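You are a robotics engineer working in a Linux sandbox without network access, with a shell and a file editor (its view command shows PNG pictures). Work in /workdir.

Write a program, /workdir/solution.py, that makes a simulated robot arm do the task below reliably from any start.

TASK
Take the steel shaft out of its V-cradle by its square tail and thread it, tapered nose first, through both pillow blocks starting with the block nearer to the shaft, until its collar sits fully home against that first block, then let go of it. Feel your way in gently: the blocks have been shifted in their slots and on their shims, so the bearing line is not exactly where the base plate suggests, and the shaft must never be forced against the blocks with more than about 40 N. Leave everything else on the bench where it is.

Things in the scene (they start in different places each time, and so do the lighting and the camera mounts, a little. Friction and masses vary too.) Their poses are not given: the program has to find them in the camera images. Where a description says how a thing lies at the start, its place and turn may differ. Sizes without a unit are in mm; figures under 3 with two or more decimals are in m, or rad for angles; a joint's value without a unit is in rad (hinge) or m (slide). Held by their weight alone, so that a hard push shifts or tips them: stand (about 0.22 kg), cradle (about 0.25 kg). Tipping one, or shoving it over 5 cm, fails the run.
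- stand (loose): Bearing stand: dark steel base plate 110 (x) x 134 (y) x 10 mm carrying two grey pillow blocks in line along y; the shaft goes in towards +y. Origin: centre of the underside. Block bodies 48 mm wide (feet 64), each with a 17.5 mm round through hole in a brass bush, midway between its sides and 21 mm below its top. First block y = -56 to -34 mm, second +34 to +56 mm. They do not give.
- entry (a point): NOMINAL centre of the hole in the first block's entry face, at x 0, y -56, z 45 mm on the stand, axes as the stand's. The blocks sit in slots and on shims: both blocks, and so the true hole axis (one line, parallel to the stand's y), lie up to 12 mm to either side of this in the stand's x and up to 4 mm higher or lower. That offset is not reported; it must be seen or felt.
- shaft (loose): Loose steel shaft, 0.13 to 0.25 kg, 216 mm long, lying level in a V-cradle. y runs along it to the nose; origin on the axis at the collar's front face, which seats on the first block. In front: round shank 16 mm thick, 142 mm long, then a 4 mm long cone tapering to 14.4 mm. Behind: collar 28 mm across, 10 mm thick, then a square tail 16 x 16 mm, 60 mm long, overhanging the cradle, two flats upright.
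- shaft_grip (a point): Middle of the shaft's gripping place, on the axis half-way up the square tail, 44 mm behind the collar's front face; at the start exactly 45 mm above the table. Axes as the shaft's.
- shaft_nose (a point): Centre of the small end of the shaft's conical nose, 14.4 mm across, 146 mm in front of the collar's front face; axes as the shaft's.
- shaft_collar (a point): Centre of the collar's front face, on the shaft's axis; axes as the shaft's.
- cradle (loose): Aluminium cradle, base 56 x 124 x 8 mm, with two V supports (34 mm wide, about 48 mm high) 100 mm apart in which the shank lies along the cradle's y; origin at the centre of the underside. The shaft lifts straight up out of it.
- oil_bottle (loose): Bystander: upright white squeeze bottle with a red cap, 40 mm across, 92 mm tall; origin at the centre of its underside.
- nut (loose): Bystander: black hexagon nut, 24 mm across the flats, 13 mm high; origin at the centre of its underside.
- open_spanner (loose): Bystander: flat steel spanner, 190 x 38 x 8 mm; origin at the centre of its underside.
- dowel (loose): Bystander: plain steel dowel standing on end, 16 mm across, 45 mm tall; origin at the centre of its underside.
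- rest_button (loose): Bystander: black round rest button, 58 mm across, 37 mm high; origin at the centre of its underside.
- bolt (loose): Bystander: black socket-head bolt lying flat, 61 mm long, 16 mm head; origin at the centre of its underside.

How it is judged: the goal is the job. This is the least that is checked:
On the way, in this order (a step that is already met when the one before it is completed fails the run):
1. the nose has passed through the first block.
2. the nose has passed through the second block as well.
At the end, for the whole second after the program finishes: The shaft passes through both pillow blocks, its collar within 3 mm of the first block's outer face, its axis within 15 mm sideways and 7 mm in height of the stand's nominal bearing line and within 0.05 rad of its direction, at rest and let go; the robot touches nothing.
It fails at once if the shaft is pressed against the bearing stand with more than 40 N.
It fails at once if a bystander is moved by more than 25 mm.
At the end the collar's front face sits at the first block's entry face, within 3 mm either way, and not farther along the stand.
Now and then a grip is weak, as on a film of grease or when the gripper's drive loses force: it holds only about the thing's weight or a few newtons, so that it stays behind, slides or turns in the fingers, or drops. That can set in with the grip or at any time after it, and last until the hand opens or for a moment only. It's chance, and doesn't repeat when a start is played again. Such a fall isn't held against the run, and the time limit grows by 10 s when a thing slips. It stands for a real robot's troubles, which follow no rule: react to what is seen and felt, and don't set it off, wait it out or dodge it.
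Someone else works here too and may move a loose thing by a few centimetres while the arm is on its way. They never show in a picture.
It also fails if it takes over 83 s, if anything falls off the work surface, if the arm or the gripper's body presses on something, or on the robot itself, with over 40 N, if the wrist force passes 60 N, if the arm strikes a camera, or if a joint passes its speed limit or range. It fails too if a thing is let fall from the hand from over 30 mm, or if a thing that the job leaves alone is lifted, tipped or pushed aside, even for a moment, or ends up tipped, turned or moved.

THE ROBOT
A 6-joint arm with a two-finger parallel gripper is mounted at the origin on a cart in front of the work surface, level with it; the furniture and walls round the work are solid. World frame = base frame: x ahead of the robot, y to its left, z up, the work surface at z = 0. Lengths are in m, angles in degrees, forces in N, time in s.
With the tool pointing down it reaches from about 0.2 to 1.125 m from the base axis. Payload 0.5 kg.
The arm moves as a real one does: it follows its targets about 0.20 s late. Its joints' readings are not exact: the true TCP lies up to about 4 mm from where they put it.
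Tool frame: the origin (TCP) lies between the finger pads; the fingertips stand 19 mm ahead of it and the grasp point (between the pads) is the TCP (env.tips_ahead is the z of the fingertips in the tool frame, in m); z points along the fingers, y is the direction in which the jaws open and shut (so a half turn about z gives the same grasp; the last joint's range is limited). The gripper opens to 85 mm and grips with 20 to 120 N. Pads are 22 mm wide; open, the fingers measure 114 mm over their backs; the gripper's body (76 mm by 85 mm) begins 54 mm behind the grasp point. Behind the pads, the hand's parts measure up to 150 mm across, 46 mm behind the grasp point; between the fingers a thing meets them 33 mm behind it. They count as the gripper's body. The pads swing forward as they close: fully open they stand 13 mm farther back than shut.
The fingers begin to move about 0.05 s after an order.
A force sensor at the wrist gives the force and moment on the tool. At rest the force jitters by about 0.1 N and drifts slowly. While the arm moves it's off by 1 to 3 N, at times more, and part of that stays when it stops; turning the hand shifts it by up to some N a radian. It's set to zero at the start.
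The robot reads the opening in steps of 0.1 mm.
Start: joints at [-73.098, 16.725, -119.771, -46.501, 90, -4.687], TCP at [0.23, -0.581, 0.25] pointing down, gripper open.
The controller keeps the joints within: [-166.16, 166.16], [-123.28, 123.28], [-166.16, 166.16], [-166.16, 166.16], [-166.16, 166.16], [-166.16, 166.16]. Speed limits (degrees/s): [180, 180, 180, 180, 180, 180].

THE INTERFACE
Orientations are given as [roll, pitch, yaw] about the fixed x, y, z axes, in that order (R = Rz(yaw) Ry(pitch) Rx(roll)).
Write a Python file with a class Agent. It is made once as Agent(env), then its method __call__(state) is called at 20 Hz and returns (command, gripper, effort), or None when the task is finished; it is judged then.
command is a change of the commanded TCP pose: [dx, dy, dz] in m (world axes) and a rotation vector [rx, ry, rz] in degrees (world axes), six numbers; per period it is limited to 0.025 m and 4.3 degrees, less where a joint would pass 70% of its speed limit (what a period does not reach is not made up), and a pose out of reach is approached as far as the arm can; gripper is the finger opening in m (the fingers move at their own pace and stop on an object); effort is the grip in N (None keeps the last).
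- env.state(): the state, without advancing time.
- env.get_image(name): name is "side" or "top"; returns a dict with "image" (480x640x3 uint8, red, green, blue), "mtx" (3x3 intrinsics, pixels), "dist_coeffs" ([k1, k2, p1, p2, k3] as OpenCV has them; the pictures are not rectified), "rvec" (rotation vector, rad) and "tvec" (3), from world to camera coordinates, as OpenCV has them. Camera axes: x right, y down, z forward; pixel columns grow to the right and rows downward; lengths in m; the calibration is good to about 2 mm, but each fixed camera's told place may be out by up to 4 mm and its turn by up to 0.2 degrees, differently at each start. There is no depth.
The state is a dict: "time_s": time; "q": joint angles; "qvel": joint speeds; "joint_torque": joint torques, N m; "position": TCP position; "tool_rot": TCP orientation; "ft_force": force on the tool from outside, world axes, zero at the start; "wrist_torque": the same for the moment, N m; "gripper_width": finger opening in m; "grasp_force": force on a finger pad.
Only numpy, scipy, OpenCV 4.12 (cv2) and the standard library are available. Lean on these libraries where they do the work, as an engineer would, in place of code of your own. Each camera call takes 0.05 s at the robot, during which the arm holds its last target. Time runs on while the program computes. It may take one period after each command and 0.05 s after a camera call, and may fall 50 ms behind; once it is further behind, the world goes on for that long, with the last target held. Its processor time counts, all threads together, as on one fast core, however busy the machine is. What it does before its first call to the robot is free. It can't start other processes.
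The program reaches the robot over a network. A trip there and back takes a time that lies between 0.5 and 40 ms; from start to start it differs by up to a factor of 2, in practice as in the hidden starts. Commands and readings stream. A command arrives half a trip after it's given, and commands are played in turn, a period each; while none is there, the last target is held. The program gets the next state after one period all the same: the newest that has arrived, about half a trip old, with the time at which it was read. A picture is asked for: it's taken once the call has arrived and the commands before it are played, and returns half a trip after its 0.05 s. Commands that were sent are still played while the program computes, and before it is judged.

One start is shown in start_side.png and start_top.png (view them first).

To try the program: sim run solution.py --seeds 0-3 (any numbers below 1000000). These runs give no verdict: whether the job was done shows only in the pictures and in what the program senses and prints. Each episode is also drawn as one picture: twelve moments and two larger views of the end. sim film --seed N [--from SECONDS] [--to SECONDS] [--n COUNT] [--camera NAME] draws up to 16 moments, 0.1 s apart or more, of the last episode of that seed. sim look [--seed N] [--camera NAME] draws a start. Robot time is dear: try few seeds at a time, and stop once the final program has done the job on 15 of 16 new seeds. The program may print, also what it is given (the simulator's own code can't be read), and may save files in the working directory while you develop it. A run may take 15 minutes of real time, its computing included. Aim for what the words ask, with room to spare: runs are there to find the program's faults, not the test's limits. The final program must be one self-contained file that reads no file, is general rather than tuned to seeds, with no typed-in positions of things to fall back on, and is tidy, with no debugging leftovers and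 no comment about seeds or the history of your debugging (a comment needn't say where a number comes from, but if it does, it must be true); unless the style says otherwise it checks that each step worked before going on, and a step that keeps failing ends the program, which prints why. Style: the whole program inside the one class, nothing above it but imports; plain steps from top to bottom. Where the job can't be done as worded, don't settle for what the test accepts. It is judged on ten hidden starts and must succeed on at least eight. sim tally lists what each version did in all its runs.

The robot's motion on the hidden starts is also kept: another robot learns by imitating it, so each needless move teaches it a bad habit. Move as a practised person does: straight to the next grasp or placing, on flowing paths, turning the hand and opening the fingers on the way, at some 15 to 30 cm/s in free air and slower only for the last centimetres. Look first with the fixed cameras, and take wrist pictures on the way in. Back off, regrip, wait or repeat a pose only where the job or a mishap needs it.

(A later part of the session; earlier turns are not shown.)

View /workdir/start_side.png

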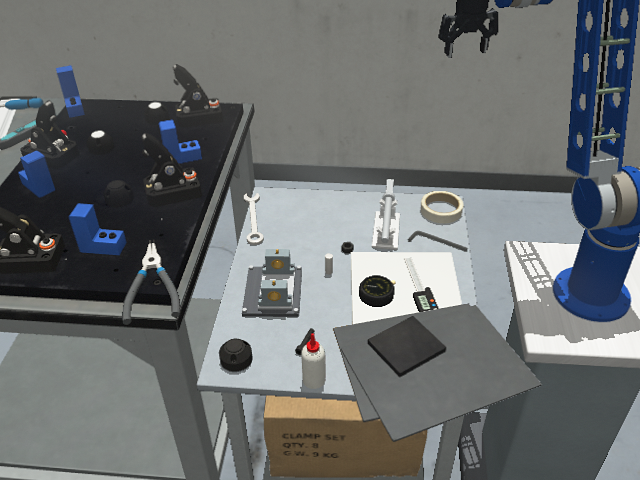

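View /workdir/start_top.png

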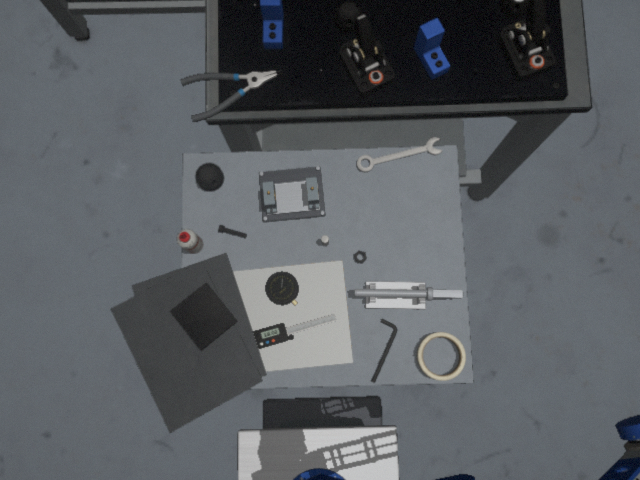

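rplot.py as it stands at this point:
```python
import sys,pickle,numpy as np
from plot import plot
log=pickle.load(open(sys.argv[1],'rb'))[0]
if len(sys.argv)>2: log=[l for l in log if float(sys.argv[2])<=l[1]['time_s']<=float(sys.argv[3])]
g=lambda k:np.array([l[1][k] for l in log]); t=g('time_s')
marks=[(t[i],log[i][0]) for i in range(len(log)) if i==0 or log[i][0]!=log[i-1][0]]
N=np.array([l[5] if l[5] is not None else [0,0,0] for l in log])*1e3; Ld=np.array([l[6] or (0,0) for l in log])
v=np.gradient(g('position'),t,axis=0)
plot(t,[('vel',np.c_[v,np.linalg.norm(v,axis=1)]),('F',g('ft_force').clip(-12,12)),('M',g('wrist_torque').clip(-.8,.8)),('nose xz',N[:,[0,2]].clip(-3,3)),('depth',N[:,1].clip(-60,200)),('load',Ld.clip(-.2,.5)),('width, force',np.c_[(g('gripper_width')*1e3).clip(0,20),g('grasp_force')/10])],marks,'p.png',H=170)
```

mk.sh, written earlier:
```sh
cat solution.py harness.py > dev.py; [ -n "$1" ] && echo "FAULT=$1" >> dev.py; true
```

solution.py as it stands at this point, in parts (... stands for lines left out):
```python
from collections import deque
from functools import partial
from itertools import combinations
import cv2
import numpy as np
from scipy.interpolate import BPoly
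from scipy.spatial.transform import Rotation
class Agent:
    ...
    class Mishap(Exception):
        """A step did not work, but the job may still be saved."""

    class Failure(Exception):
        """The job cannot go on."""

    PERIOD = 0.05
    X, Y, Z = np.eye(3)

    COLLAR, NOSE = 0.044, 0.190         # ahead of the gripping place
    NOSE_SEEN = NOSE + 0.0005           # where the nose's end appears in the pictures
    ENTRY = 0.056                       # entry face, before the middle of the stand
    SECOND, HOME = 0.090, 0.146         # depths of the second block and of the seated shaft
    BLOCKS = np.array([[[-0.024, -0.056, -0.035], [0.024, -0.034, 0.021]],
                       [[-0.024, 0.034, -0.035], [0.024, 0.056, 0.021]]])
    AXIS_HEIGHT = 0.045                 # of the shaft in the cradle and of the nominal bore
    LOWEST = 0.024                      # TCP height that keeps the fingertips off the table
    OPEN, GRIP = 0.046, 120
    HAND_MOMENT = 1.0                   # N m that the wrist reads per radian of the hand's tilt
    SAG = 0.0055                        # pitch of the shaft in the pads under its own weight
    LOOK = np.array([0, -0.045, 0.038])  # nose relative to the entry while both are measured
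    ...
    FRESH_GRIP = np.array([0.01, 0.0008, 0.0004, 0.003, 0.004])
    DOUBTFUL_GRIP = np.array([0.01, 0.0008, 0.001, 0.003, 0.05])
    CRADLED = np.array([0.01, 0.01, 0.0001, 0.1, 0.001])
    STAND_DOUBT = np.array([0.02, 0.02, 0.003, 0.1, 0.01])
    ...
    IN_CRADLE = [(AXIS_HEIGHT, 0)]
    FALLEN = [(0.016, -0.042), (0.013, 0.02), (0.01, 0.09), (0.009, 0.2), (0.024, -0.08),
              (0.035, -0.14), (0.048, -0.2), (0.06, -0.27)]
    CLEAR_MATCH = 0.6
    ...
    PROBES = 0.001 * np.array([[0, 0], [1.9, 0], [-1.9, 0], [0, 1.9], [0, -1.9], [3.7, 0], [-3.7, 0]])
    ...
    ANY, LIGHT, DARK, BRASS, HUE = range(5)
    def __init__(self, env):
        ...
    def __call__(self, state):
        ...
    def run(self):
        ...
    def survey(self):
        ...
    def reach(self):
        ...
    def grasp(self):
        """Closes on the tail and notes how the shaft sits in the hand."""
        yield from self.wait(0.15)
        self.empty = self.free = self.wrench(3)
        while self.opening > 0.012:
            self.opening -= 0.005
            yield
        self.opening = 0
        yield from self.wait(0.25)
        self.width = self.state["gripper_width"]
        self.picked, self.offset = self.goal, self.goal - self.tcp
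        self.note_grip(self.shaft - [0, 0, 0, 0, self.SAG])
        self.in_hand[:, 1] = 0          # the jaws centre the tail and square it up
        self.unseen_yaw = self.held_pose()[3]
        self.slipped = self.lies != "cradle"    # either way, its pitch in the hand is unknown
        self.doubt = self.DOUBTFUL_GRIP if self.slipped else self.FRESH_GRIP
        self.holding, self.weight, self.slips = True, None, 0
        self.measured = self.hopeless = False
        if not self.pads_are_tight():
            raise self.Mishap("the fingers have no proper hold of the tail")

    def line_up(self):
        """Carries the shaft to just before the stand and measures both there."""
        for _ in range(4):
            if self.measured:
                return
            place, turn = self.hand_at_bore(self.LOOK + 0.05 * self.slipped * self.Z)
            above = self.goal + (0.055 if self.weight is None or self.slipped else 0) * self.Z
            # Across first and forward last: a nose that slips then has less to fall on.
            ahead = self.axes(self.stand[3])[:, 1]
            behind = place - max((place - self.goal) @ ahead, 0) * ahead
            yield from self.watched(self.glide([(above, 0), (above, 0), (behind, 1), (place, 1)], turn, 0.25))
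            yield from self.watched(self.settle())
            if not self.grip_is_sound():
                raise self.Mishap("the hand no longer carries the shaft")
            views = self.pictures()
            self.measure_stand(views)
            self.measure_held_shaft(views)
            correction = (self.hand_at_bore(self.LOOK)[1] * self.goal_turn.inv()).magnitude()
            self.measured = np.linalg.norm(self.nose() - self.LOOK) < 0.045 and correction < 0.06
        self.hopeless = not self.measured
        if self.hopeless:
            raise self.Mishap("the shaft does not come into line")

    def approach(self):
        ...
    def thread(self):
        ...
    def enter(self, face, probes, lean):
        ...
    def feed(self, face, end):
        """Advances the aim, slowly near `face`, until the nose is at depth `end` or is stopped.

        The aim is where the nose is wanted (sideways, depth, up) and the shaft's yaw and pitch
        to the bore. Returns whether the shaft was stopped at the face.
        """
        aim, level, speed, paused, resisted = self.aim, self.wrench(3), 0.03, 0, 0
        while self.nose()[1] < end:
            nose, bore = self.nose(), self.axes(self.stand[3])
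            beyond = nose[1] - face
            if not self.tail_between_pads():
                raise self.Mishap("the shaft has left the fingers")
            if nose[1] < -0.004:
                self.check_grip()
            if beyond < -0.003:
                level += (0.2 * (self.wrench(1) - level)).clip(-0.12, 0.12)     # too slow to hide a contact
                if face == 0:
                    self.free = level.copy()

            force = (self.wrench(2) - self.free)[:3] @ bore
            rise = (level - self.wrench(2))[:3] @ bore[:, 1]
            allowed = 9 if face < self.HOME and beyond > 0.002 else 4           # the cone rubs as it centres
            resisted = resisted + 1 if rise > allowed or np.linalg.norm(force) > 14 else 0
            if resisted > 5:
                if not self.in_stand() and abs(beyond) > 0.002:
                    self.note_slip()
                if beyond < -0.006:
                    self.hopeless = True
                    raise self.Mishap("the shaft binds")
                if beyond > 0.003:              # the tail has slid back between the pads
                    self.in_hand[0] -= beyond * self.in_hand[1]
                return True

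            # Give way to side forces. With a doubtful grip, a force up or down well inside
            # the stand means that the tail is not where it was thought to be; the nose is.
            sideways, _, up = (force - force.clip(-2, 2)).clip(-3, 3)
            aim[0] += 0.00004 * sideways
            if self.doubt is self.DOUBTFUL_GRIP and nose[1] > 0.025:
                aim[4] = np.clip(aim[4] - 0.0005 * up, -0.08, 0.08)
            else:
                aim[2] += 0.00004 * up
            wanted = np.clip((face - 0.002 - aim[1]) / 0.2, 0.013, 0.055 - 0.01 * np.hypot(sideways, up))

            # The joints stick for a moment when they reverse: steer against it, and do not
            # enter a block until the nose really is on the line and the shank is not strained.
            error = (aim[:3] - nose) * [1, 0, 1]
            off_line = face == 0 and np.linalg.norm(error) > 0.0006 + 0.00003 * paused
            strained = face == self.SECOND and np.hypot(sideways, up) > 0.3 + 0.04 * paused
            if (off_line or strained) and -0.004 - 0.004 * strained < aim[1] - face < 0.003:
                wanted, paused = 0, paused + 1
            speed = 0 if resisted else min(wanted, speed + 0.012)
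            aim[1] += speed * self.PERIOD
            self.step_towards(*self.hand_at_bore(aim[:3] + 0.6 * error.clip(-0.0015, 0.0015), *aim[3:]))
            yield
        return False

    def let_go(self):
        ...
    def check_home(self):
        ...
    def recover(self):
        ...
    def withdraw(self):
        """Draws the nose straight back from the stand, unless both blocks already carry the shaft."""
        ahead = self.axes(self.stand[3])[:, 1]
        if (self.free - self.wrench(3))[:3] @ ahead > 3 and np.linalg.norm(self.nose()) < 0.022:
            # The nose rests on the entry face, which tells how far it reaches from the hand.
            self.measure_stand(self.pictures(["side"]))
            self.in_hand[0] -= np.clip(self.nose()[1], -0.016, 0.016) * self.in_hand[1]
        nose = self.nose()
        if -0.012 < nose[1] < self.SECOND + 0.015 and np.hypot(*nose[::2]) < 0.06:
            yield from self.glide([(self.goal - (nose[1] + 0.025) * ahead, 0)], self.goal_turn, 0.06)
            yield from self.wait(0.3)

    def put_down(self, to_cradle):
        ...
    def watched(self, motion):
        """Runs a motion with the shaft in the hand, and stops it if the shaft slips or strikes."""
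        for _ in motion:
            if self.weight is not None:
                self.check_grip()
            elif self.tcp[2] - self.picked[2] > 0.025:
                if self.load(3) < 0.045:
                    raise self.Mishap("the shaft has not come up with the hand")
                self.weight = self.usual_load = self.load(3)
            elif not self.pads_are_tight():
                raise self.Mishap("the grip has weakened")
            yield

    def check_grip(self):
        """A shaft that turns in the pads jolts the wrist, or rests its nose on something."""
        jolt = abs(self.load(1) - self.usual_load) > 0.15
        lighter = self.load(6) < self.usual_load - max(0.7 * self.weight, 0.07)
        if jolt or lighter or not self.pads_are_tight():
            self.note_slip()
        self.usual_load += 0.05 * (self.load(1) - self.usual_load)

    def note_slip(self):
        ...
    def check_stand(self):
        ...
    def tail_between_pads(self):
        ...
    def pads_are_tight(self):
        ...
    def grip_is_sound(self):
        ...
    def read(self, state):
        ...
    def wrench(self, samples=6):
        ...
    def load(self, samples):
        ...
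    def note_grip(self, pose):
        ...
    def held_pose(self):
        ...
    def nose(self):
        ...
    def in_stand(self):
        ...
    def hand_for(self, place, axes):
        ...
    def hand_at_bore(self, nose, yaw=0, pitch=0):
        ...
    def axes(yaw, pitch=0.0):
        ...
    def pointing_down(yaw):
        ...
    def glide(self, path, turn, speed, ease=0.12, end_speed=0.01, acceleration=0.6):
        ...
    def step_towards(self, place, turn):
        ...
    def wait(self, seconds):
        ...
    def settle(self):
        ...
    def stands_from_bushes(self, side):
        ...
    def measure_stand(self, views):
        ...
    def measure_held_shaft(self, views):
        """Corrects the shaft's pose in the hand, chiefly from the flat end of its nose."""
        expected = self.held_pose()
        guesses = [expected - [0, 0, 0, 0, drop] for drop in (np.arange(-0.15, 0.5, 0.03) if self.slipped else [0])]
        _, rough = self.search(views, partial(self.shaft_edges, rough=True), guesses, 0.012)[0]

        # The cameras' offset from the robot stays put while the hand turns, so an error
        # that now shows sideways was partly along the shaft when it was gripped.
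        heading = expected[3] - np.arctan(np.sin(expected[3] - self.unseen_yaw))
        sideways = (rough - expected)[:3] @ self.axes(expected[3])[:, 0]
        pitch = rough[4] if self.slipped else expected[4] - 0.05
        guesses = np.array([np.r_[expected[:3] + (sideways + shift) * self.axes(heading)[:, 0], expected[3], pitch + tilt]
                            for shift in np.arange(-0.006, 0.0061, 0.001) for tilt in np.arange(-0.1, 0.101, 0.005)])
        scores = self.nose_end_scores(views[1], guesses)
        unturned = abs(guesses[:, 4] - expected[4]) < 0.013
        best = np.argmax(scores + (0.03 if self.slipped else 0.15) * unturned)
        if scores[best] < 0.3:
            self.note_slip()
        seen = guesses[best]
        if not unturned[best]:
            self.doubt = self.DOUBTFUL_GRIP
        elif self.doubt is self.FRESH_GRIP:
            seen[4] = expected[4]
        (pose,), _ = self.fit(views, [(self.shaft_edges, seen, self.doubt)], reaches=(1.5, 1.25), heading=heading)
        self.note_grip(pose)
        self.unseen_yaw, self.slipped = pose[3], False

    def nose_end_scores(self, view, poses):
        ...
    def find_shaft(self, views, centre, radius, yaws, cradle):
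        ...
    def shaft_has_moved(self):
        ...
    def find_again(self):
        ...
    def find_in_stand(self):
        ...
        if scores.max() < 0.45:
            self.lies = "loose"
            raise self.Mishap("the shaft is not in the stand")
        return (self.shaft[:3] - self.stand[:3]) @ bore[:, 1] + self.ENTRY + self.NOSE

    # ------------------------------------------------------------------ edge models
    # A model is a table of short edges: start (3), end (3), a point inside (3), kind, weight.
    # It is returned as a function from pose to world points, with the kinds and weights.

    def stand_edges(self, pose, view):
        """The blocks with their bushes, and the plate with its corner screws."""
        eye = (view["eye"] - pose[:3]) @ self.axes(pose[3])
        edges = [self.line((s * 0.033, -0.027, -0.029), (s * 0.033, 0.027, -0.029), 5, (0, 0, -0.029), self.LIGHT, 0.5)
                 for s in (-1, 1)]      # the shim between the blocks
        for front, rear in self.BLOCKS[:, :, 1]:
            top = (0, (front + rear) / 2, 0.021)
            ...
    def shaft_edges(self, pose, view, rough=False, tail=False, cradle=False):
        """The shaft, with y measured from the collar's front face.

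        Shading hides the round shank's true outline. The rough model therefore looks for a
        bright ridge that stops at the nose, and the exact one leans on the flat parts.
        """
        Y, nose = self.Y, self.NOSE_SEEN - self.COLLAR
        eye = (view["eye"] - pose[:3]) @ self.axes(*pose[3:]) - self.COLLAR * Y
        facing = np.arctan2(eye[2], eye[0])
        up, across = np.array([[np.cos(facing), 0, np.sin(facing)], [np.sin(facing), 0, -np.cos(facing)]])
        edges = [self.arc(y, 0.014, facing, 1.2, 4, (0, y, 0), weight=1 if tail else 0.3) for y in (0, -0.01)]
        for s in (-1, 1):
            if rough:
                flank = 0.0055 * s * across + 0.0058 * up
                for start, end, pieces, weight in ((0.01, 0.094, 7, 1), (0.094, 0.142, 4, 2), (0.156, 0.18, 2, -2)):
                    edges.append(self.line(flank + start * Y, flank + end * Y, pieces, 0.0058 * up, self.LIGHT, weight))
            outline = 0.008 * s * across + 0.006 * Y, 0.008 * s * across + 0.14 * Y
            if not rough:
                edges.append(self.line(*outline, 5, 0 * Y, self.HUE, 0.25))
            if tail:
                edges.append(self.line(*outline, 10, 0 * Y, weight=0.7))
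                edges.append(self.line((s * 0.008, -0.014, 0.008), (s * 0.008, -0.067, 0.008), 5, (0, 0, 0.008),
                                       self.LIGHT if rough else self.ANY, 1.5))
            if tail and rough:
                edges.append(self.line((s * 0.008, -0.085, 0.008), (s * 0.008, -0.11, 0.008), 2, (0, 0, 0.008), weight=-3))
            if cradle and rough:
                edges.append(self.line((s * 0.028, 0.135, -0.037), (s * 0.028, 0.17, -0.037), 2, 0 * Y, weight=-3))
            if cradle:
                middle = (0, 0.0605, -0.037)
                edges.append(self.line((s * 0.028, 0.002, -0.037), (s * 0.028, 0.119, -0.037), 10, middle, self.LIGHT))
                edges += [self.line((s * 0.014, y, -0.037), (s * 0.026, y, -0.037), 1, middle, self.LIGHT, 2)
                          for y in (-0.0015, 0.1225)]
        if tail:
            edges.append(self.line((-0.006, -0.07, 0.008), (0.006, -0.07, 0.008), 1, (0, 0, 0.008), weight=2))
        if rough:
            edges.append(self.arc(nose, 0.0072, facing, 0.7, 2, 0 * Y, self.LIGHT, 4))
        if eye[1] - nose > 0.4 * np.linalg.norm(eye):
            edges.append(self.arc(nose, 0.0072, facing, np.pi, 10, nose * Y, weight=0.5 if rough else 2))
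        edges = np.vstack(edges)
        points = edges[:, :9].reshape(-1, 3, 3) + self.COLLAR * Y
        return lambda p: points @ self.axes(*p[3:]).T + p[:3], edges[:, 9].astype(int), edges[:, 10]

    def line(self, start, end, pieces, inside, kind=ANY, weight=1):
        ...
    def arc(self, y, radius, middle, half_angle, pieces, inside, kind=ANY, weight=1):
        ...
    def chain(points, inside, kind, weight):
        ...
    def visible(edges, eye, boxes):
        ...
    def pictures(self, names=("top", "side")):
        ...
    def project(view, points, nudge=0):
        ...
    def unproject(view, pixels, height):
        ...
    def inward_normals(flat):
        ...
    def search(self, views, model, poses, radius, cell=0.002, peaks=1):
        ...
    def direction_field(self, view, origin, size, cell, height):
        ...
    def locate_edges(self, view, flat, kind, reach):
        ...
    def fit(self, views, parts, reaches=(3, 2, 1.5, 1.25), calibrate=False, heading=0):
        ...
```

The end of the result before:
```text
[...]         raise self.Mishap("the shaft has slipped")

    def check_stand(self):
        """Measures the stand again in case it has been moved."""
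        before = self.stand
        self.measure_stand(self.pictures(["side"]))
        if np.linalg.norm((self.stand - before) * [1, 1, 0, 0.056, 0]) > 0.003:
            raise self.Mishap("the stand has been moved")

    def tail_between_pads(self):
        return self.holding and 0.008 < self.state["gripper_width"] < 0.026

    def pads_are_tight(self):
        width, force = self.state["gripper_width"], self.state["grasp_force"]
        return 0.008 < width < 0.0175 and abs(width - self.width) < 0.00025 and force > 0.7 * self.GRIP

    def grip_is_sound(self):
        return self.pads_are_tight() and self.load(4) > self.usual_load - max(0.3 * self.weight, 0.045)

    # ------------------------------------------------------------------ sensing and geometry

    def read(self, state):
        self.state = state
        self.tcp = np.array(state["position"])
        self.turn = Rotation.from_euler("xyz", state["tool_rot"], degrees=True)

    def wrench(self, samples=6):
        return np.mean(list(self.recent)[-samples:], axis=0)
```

```bash
cd /workdir && sed -n '577p;744p' solution.py && python3 - <<'E'
s=open('solution.py').read()
def rep(a,b,n=1):
    global s
    assert s.count(a)==n,(a,s.count(a))
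    s=s.replace(a,b)
rep("    X, Y, Z = np.eye(3)\n","    Y, Z = np.eye(3)[1:]\n")
rep("# either way, its pitch in the hand is unknown","# then its pitch is as uncertain as after a slip")
rep("""        guesses = np.array([np.r_[expected[:3] + (sideways + shift) * self.axes(heading)[:, 0], expected[3], pitch + tilt]
                            for shift in np.arange(-0.006, 0.0061, 0.001) for tilt in np.arange(-0.1, 0.101, 0.005)])
""","""        places = expected[:3] + np.outer(sideways + np.arange(-0.006, 0.0061, 0.001), self.axes(heading)[:, 0])
        guesses = np.array([np.r_[place, expected[3], pitch + tilt]
                            for place in places for tilt in np.arange(-0.1, 0.101, 0.005)])
""")
rep("""                edges.append(self.line((s * 0.008, -0.085, 0.008), (s * 0.008, -0.11, 0.008), 2, (0, 0, 0.008), weight=-3))
""","""                edges.append(self.line((s * 0.008, -0.085, 0.008), (s * 0.008, -0.11, 0.008), 2, (0, 0, 0.008),
                                       weight=-3))
""")
rep("""    # It is returned as a function from pose to world points, with the kinds and weights.
""","""    # It is returned as a function from pose to world points, with the kinds and weights.
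    # An edge of negative weight marks a place where there should be none.
""")
open('solution.py','w').write(s)
E
grep -n "self\.X\b" solution.py; awk 'length>120' solution.py; sim run solution.py --seeds 100-103
```

```text
        guesses = np.array([np.r_[expected[:3] + (sideways + shift) * self.axes(heading)[:, 0], expected[3], pitch + tilt]
                edges.append(self.line((s * 0.008, -0.085, 0.008), (s * 0.008, -0.11, 0.008), 2, (0, 0, 0.008), weight=-3))
seed 100: ran (16.21 s, 0.83 s of it while the program computed)
  peaks (forces smoothed over 0.04 s; joint_speed as a share of its limit): {'wrist_N': 9.25, 'joint_speed': 0.29}
  printed:
    Done: the shaft is home.
seed 101: ran (16.05 s, 0.82 s of it while the program computed)
  peaks (forces smoothed over 0.04 s; joint_speed as a share of its limit): {'wrist_N': 9.9, 'joint_speed': 0.31}
  printed:
    Done: the shaft is home.
seed 102: ran (18.37 s, 0.89 s of it while the program computed)
  peaks (forces smoothed over 0.04 s; joint_speed as a share of its limit): {'wrist_N': 9.19, 'joint_speed': 0.22}; upsets: ['stand was moved 26 mm at 7.1 s']
  printed:
    7.3 s: the stand has been moved.
    Done: the shaft is home.
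seed 103: ran (55.09 s, 1.99 s of it while the program computed)
  peaks (forces smoothed over 0.04 s; joint_speed as a share of its limit): {'wrist_N': 14.84, 'joint_speed': 0.21}; upsets: ['stand was moved 18 mm at 7.0 s']
  printed:
    7.2 s: the shaft has slipped.
    11.4 s: the shaft has slipped.
    18.0 s: the nose has met a block; feeling for the hole.
    20.2 s: the nose has met a block; feeling for the hole.
    23.1 s: the nose has met a block; feeling for the hole.
    25.8 s: the nose has met a block; feeling for the hole.
    28.3 s: the nose has met a block; feeling for the hole.
    31.0 s: the nose has met a block; feeling for the hole.
    33.8 s: the nose has met a block; feeling for the hole.
    34.5 s: the nose does not find the hole.
    The shaft has been moved.
    Done: the shaft is home.
seed 100 drawn, picture: /workdir/pics/film_58_100.png
seed 101 drawn, picture: /workdir/pics/film_58_101.png
seed 102 drawn, picture: /workdir/pics/film_58_102.png
seed 103 drawn, picture: /workdir/pics/film_58_103.png
4 run
```

View /workdir/pics/film_58_103.png

```bash
cd /workdir && sim film --seed 103 --from 6.4 --to 12 --n 16 --camera side; sim tally | tail -3
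```

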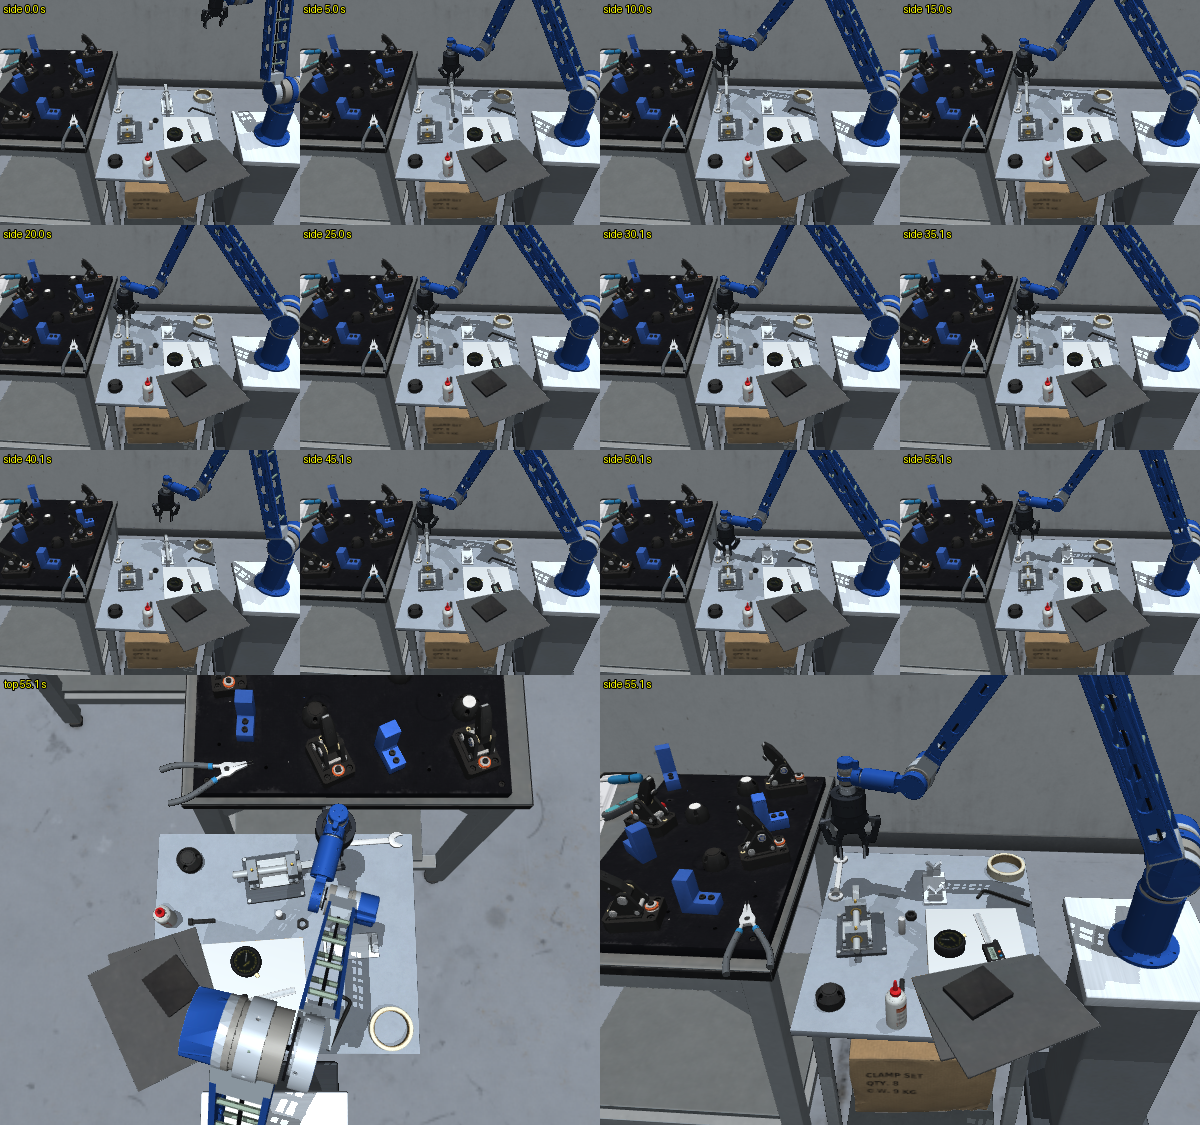

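```text
picture: /workdir/pics/part_2_103.png
version 18, dev.py: 1 runs, on seeds 35; peak wrist force 10 N, highest fall 62 mm, largest shift of a thing to be left alone 5 mm
version 19, dev.py: 1 runs, on seeds 36; peak wrist force 10 N, highest fall 1 mm, largest shift of a thing to be left alone 5 mm
version 20, solution.py as it stands: 4 runs, on seeds 100-103; peak wrist force 15 N, highest fall 0 mm, largest shift of a thing to be left alone 5 mm
```

```bash
cd /workdir && bash mk.sh "None; STOP=21"; sim run dev.py --seeds 103; python3 rplot.py $(ls -t logs/* | head -1) 5.5 19
```

View /workdir/p.png

```text
seed 103: ran (22.33 s, 1.09 s of it while the program computed)
  peaks (forces smoothed over 0.04 s; joint_speed as a share of its limit): {'wrist_N': 15.62, 'joint_speed': 0.21}; upsets: ['stand was moved 18 mm at 6.9 s']
  printed:
       [6.2] held: corr [-0.26  0.26 -0.25] pitch -0.05 fresh True weight 0.088 load 0.113
    7.1 s: the shaft has slipped.
       [9.8] held: corr [ 0.36 -0.13 -3.73] pitch -1.12 fresh False weight 0.088 load 0.108
       [11.1] held: corr [0.26 0.09 0.12] pitch 0.03 fresh False weight 0.088 load 0.115
       [12.2] feed 0 False nose [-0.71 -6.95 -2.78] aim [ 0.   -3.53  0.    0.    0.  ] Fmax [0.4  1.06 0.79]
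    12.3 s: the shaft has slipped.
       [14.7] held: corr [-0.1   0.17 -0.26] pitch 0.0 fresh False weight 0.088 load 0.116
       [16.0] held: corr [-0.26  0.16  0.51] pitch 0.17 fresh False weight 0.088 load 0.115
       [17.1] feed 0 False nose [-0.74 -6.95 -2.83] aim [ 0.   -3.53  0.    0.    0.  ] Fmax [1.78 0.85 0.58]
    17.2 s: the shaft has slipped.
       [21.0] harness stop
       logs/r_804988397981.pkl
seed 103 drawn, picture: /workdir/pics/film_59_103.png
1 run
```

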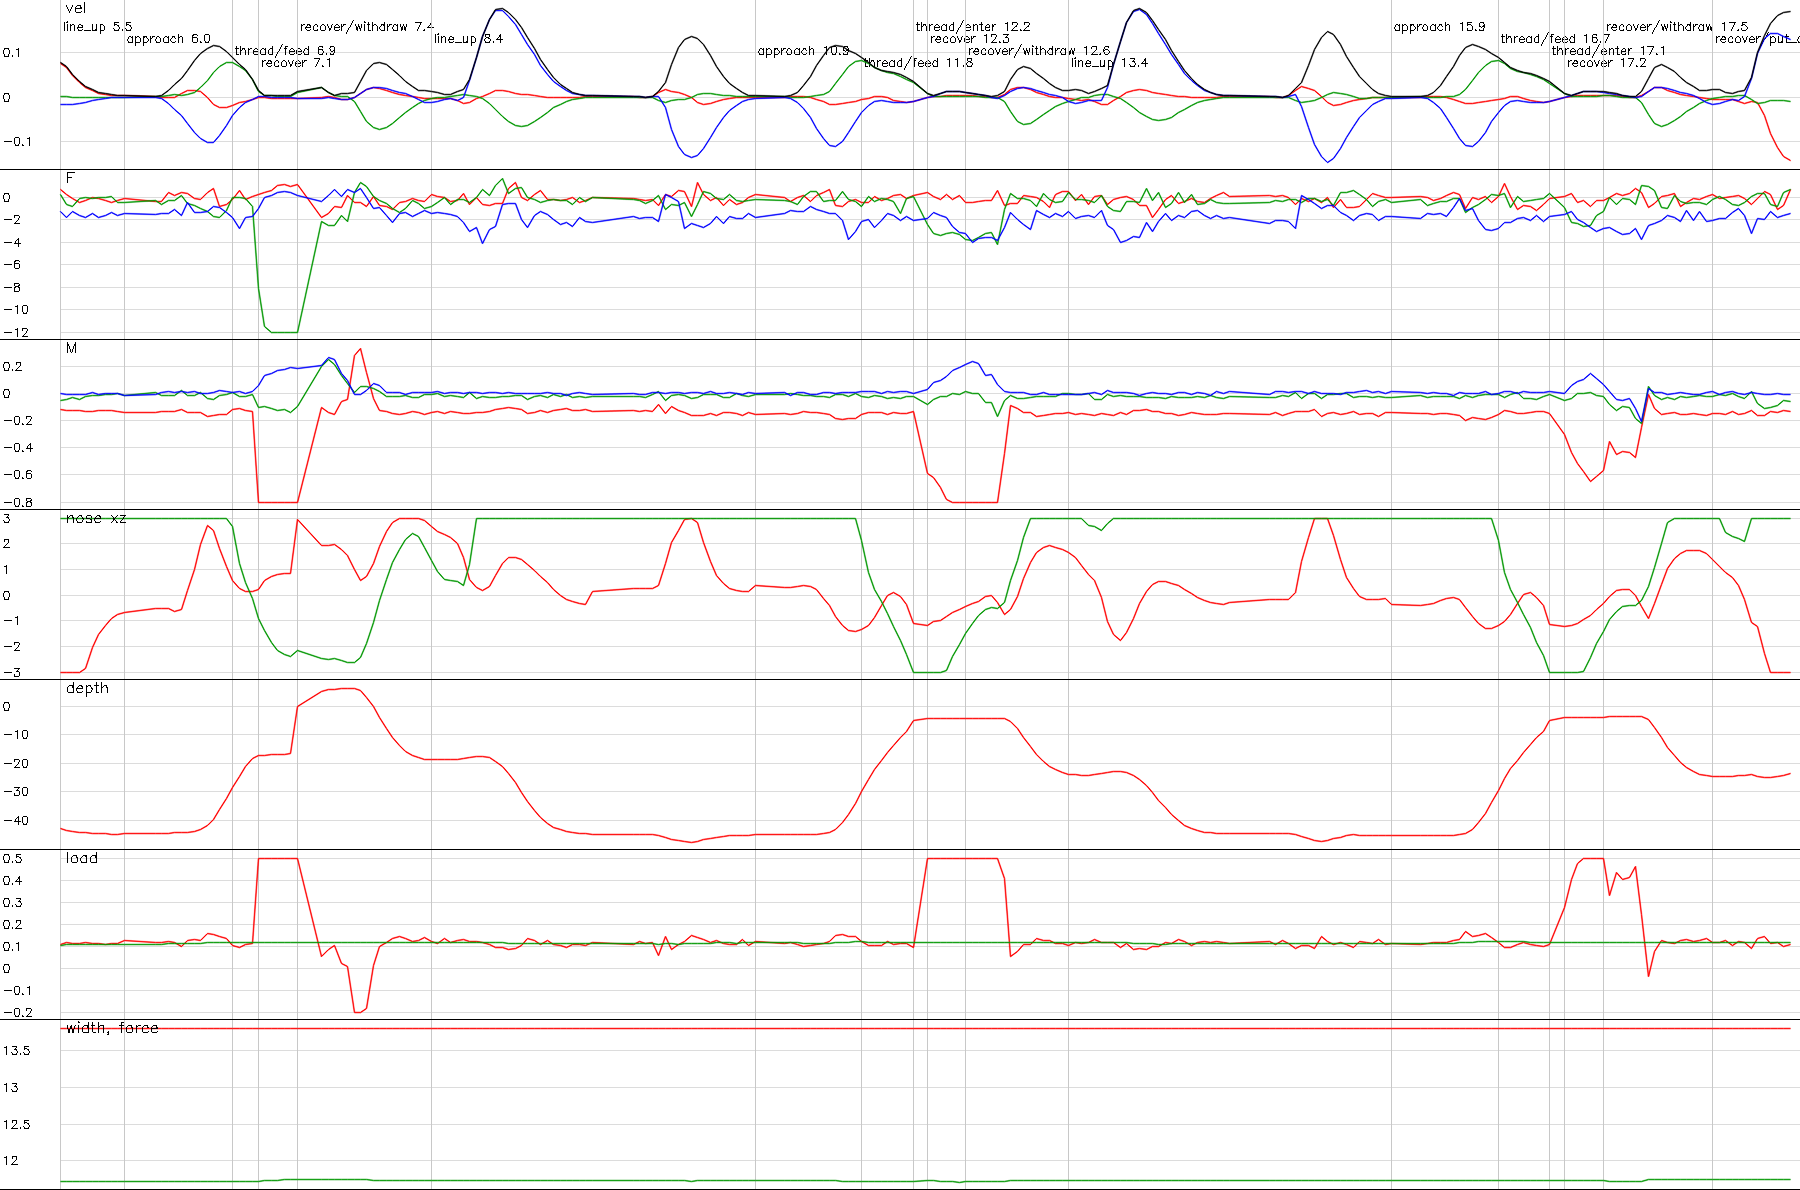

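```bash
cd /workdir && python3 - <<'E'
s=open('solution.py').read()
def rep(a,b,n=1):
    global s
    assert s.count(a)==n,(a,s.count(a))
    s=s.replace(a,b)
rep("""        ahead = self.axes(self.stand[3])[:, 1]
        if (self.free - self.wrench(3))[:3] @ ahead > 3 and np.linalg.norm(self.nose()) < 0.022:
            # The nose rests on the entry face, which tells how far it reaches from the hand.
            self.measure_stand(self.pictures(["side"]))
            self.in_hand[0] -= np.clip(self.nose()[1], -0.016, 0.016) * self.in_hand[1]
        nose = self.nose()
""","""        nose, ahead = self.nose(), self.axes(self.stand[3])[:, 1]
""")
rep("self.empty = self.free = self.wrench(3)","self.empty = self.wrench(3)")
rep("                self.check_grip()\n","                yield from self.check_grip()\n",2)
rep("""                if not self.in_stand() and abs(beyond) > 0.002:
                    self.note_slip()
""","""                if not self.in_stand() and abs(beyond) > 0.002:
                    yield from self.bumped()
""")
rep("""        jolt = abs(self.load(1) - self.usual_load) > 0.15
        lighter = self.load(6) < self.usual_load - max(0.7 * self.weight, 0.07)
        if jolt or lighter or not self.pads_are_tight():
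            self.note_slip()
        self.usual_load += 0.05 * (self.load(1) - self.usual_load)
""","""        jolt = self.load(1) - self.usual_load
        lighter = self.load(6) < self.usual_load - max(0.7 * self.weight, 0.07)
        if jolt > 0.15 and self.measured and self.pads_are_tight():
            yield from self.bumped()
        if abs(jolt) > 0.15 or lighter or not self.pads_are_tight():
            self.note_slip()
        self.usual_load += 0.05 * jolt

    def bumped(self):
        \"\"\"The nose has met the stand too soon or too late: the stand has moved, or the tail in the pads.\"\"\"
        depth = self.nose()[1]
        self.goal = self.tcp + self.offset - 0.003 * self.axes(self.stand[3])[:, 1]
        yield
        self.check_stand()
        if abs(depth) < 0.016:          # the entry face tells how far the nose reaches
            self.in_hand[0] -= depth * self.in_hand[1]
        self.note_slip()
""")
rep('''"""A shaft that turns in the pads jolts the wrist, or rests its nose on something."""''','''"""A shaft that strikes something or turns in the pads changes the load on the wrist."""''')
open('solution.py','w').write(s)
E
bash mk.sh; sim run dev.py --seeds 103; python3 rplot.py $(ls -t logs/* | head -1) 5.5 12
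```

View /workdir/p.png

```text
seed 103: ran (17.7 s, 0.87 s of it while the program computed)
  peaks (forces smoothed over 0.04 s; joint_speed as a share of its limit): {'wrist_N': 11.2, 'joint_speed': 0.21}; upsets: ['stand was moved 18 mm at 6.9 s']
  printed:
       [6.2] held: corr [-0.27  0.23 -0.24] pitch -0.05 fresh True weight 0.086 load 0.108
    7.2 s: the stand has been moved.
       [9.4] feed 0 False nose [ 0.08 -6.66 -1.21] aim [ 0.   -3.53  0.    0.    0.  ] Fmax [1.68 0.66 1.46]
       [10.5] feed 0 False nose [-0.16  6.34 -0.28] aim [0.   8.77 0.   0.   0.  ] Fmax [0.82 0.57 0.92]
       [13.1] feed 0.09 False nose [ 0.2  96.36 -0.09] aim [ 0. 99.  0.  0.  0.] Fmax [1.04 1.54 0.88]
       [14.9] feed 0.146 True nose [  0.39 146.33  -0.69] aim [  0.   150.09   0.     0.     0.  ] Fmax [2.17 9.06 2.47]
       [16.2] seen depth 146.2 stand moved [ -0.44 -17.89  -0.02]
    Done: the shaft is home.
       logs/r_865919693473.pkl
seed 103 drawn, picture: /workdir/pics/film_60_103.png
1 run
```

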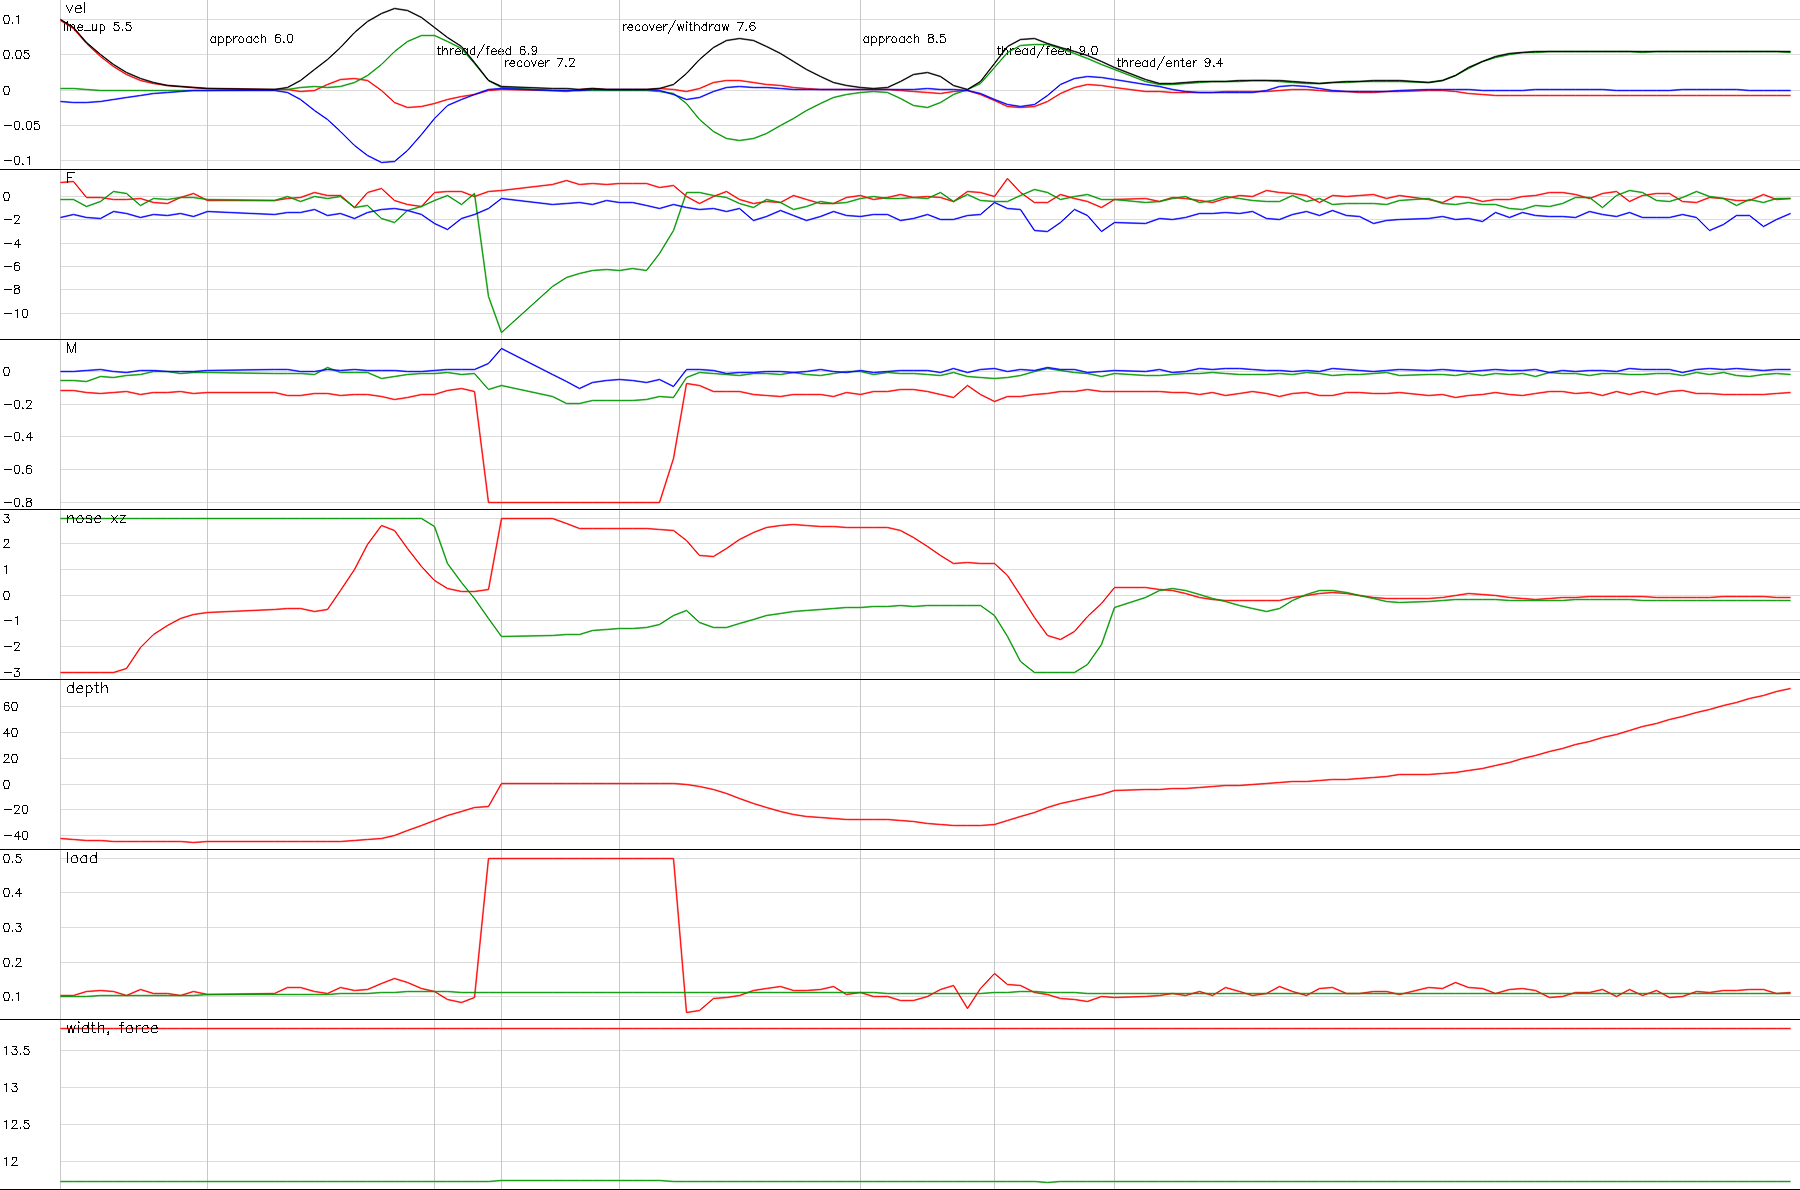

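```bash
cd /workdir && sim run solution.py --seeds 104-107
```

```text
seed 104: ran (16.87 s, 0.84 s of it while the program computed)
  peaks (forces smoothed over 0.04 s; joint_speed as a share of its limit): {'wrist_N': 9.83, 'joint_speed': 0.25}
  printed:
    Done: the shaft is home.
seed 105: ran (46.7 s, 1.23 s of it while the program computed)
  peaks (forces smoothed over 0.04 s; joint_speed as a share of its limit): {'wrist_N': 25.1, 'joint_speed': 0.26}
  printed:
    4.0 s: the grip has weakened.
    9.7 s: the nose has met a block; feeling for the hole.
    12.3 s: the nose has met a block; feeling for the hole.
    15.5 s: the nose has met a block; feeling for the hole.
    18.3 s: the nose has met a block; feeling for the hole.
    20.7 s: the nose has met a block; feeling for the hole.
    23.5 s: the nose has met a block; feeling for the hole.
    26.1 s: the nose has met a block; feeling for the hole.
    26.8 s: the nose does not find the hole.
    Done: the shaft is home.
seed 106: ran (17.18 s, 0.81 s of it while the program computed)
  peaks (forces smoothed over 0.04 s; joint_speed as a share of its limit): {'wrist_N': 9.05, 'joint_speed': 0.28}
  printed:
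    4.1 s: the fingers have no proper hold of the tail.
    Done: the shaft is home.
seed 107: ran (16.07 s, 0.84 s of it while the program computed)
  peaks (forces smoothed over 0.04 s; joint_speed as a share of its limit): {'wrist_N': 9.73, 'joint_speed': 0.25}
  printed:
    Done: the shaft is home.
seed 104 drawn, picture: /workdir/pics/film_64_104.png
seed 105 drawn, picture: /workdir/pics/film_64_105.png
seed 106 drawn, picture: /workdir/pics/film_64_106.png
seed 107 drawn, picture: /workdir/pics/film_64_107.png
4 run
```

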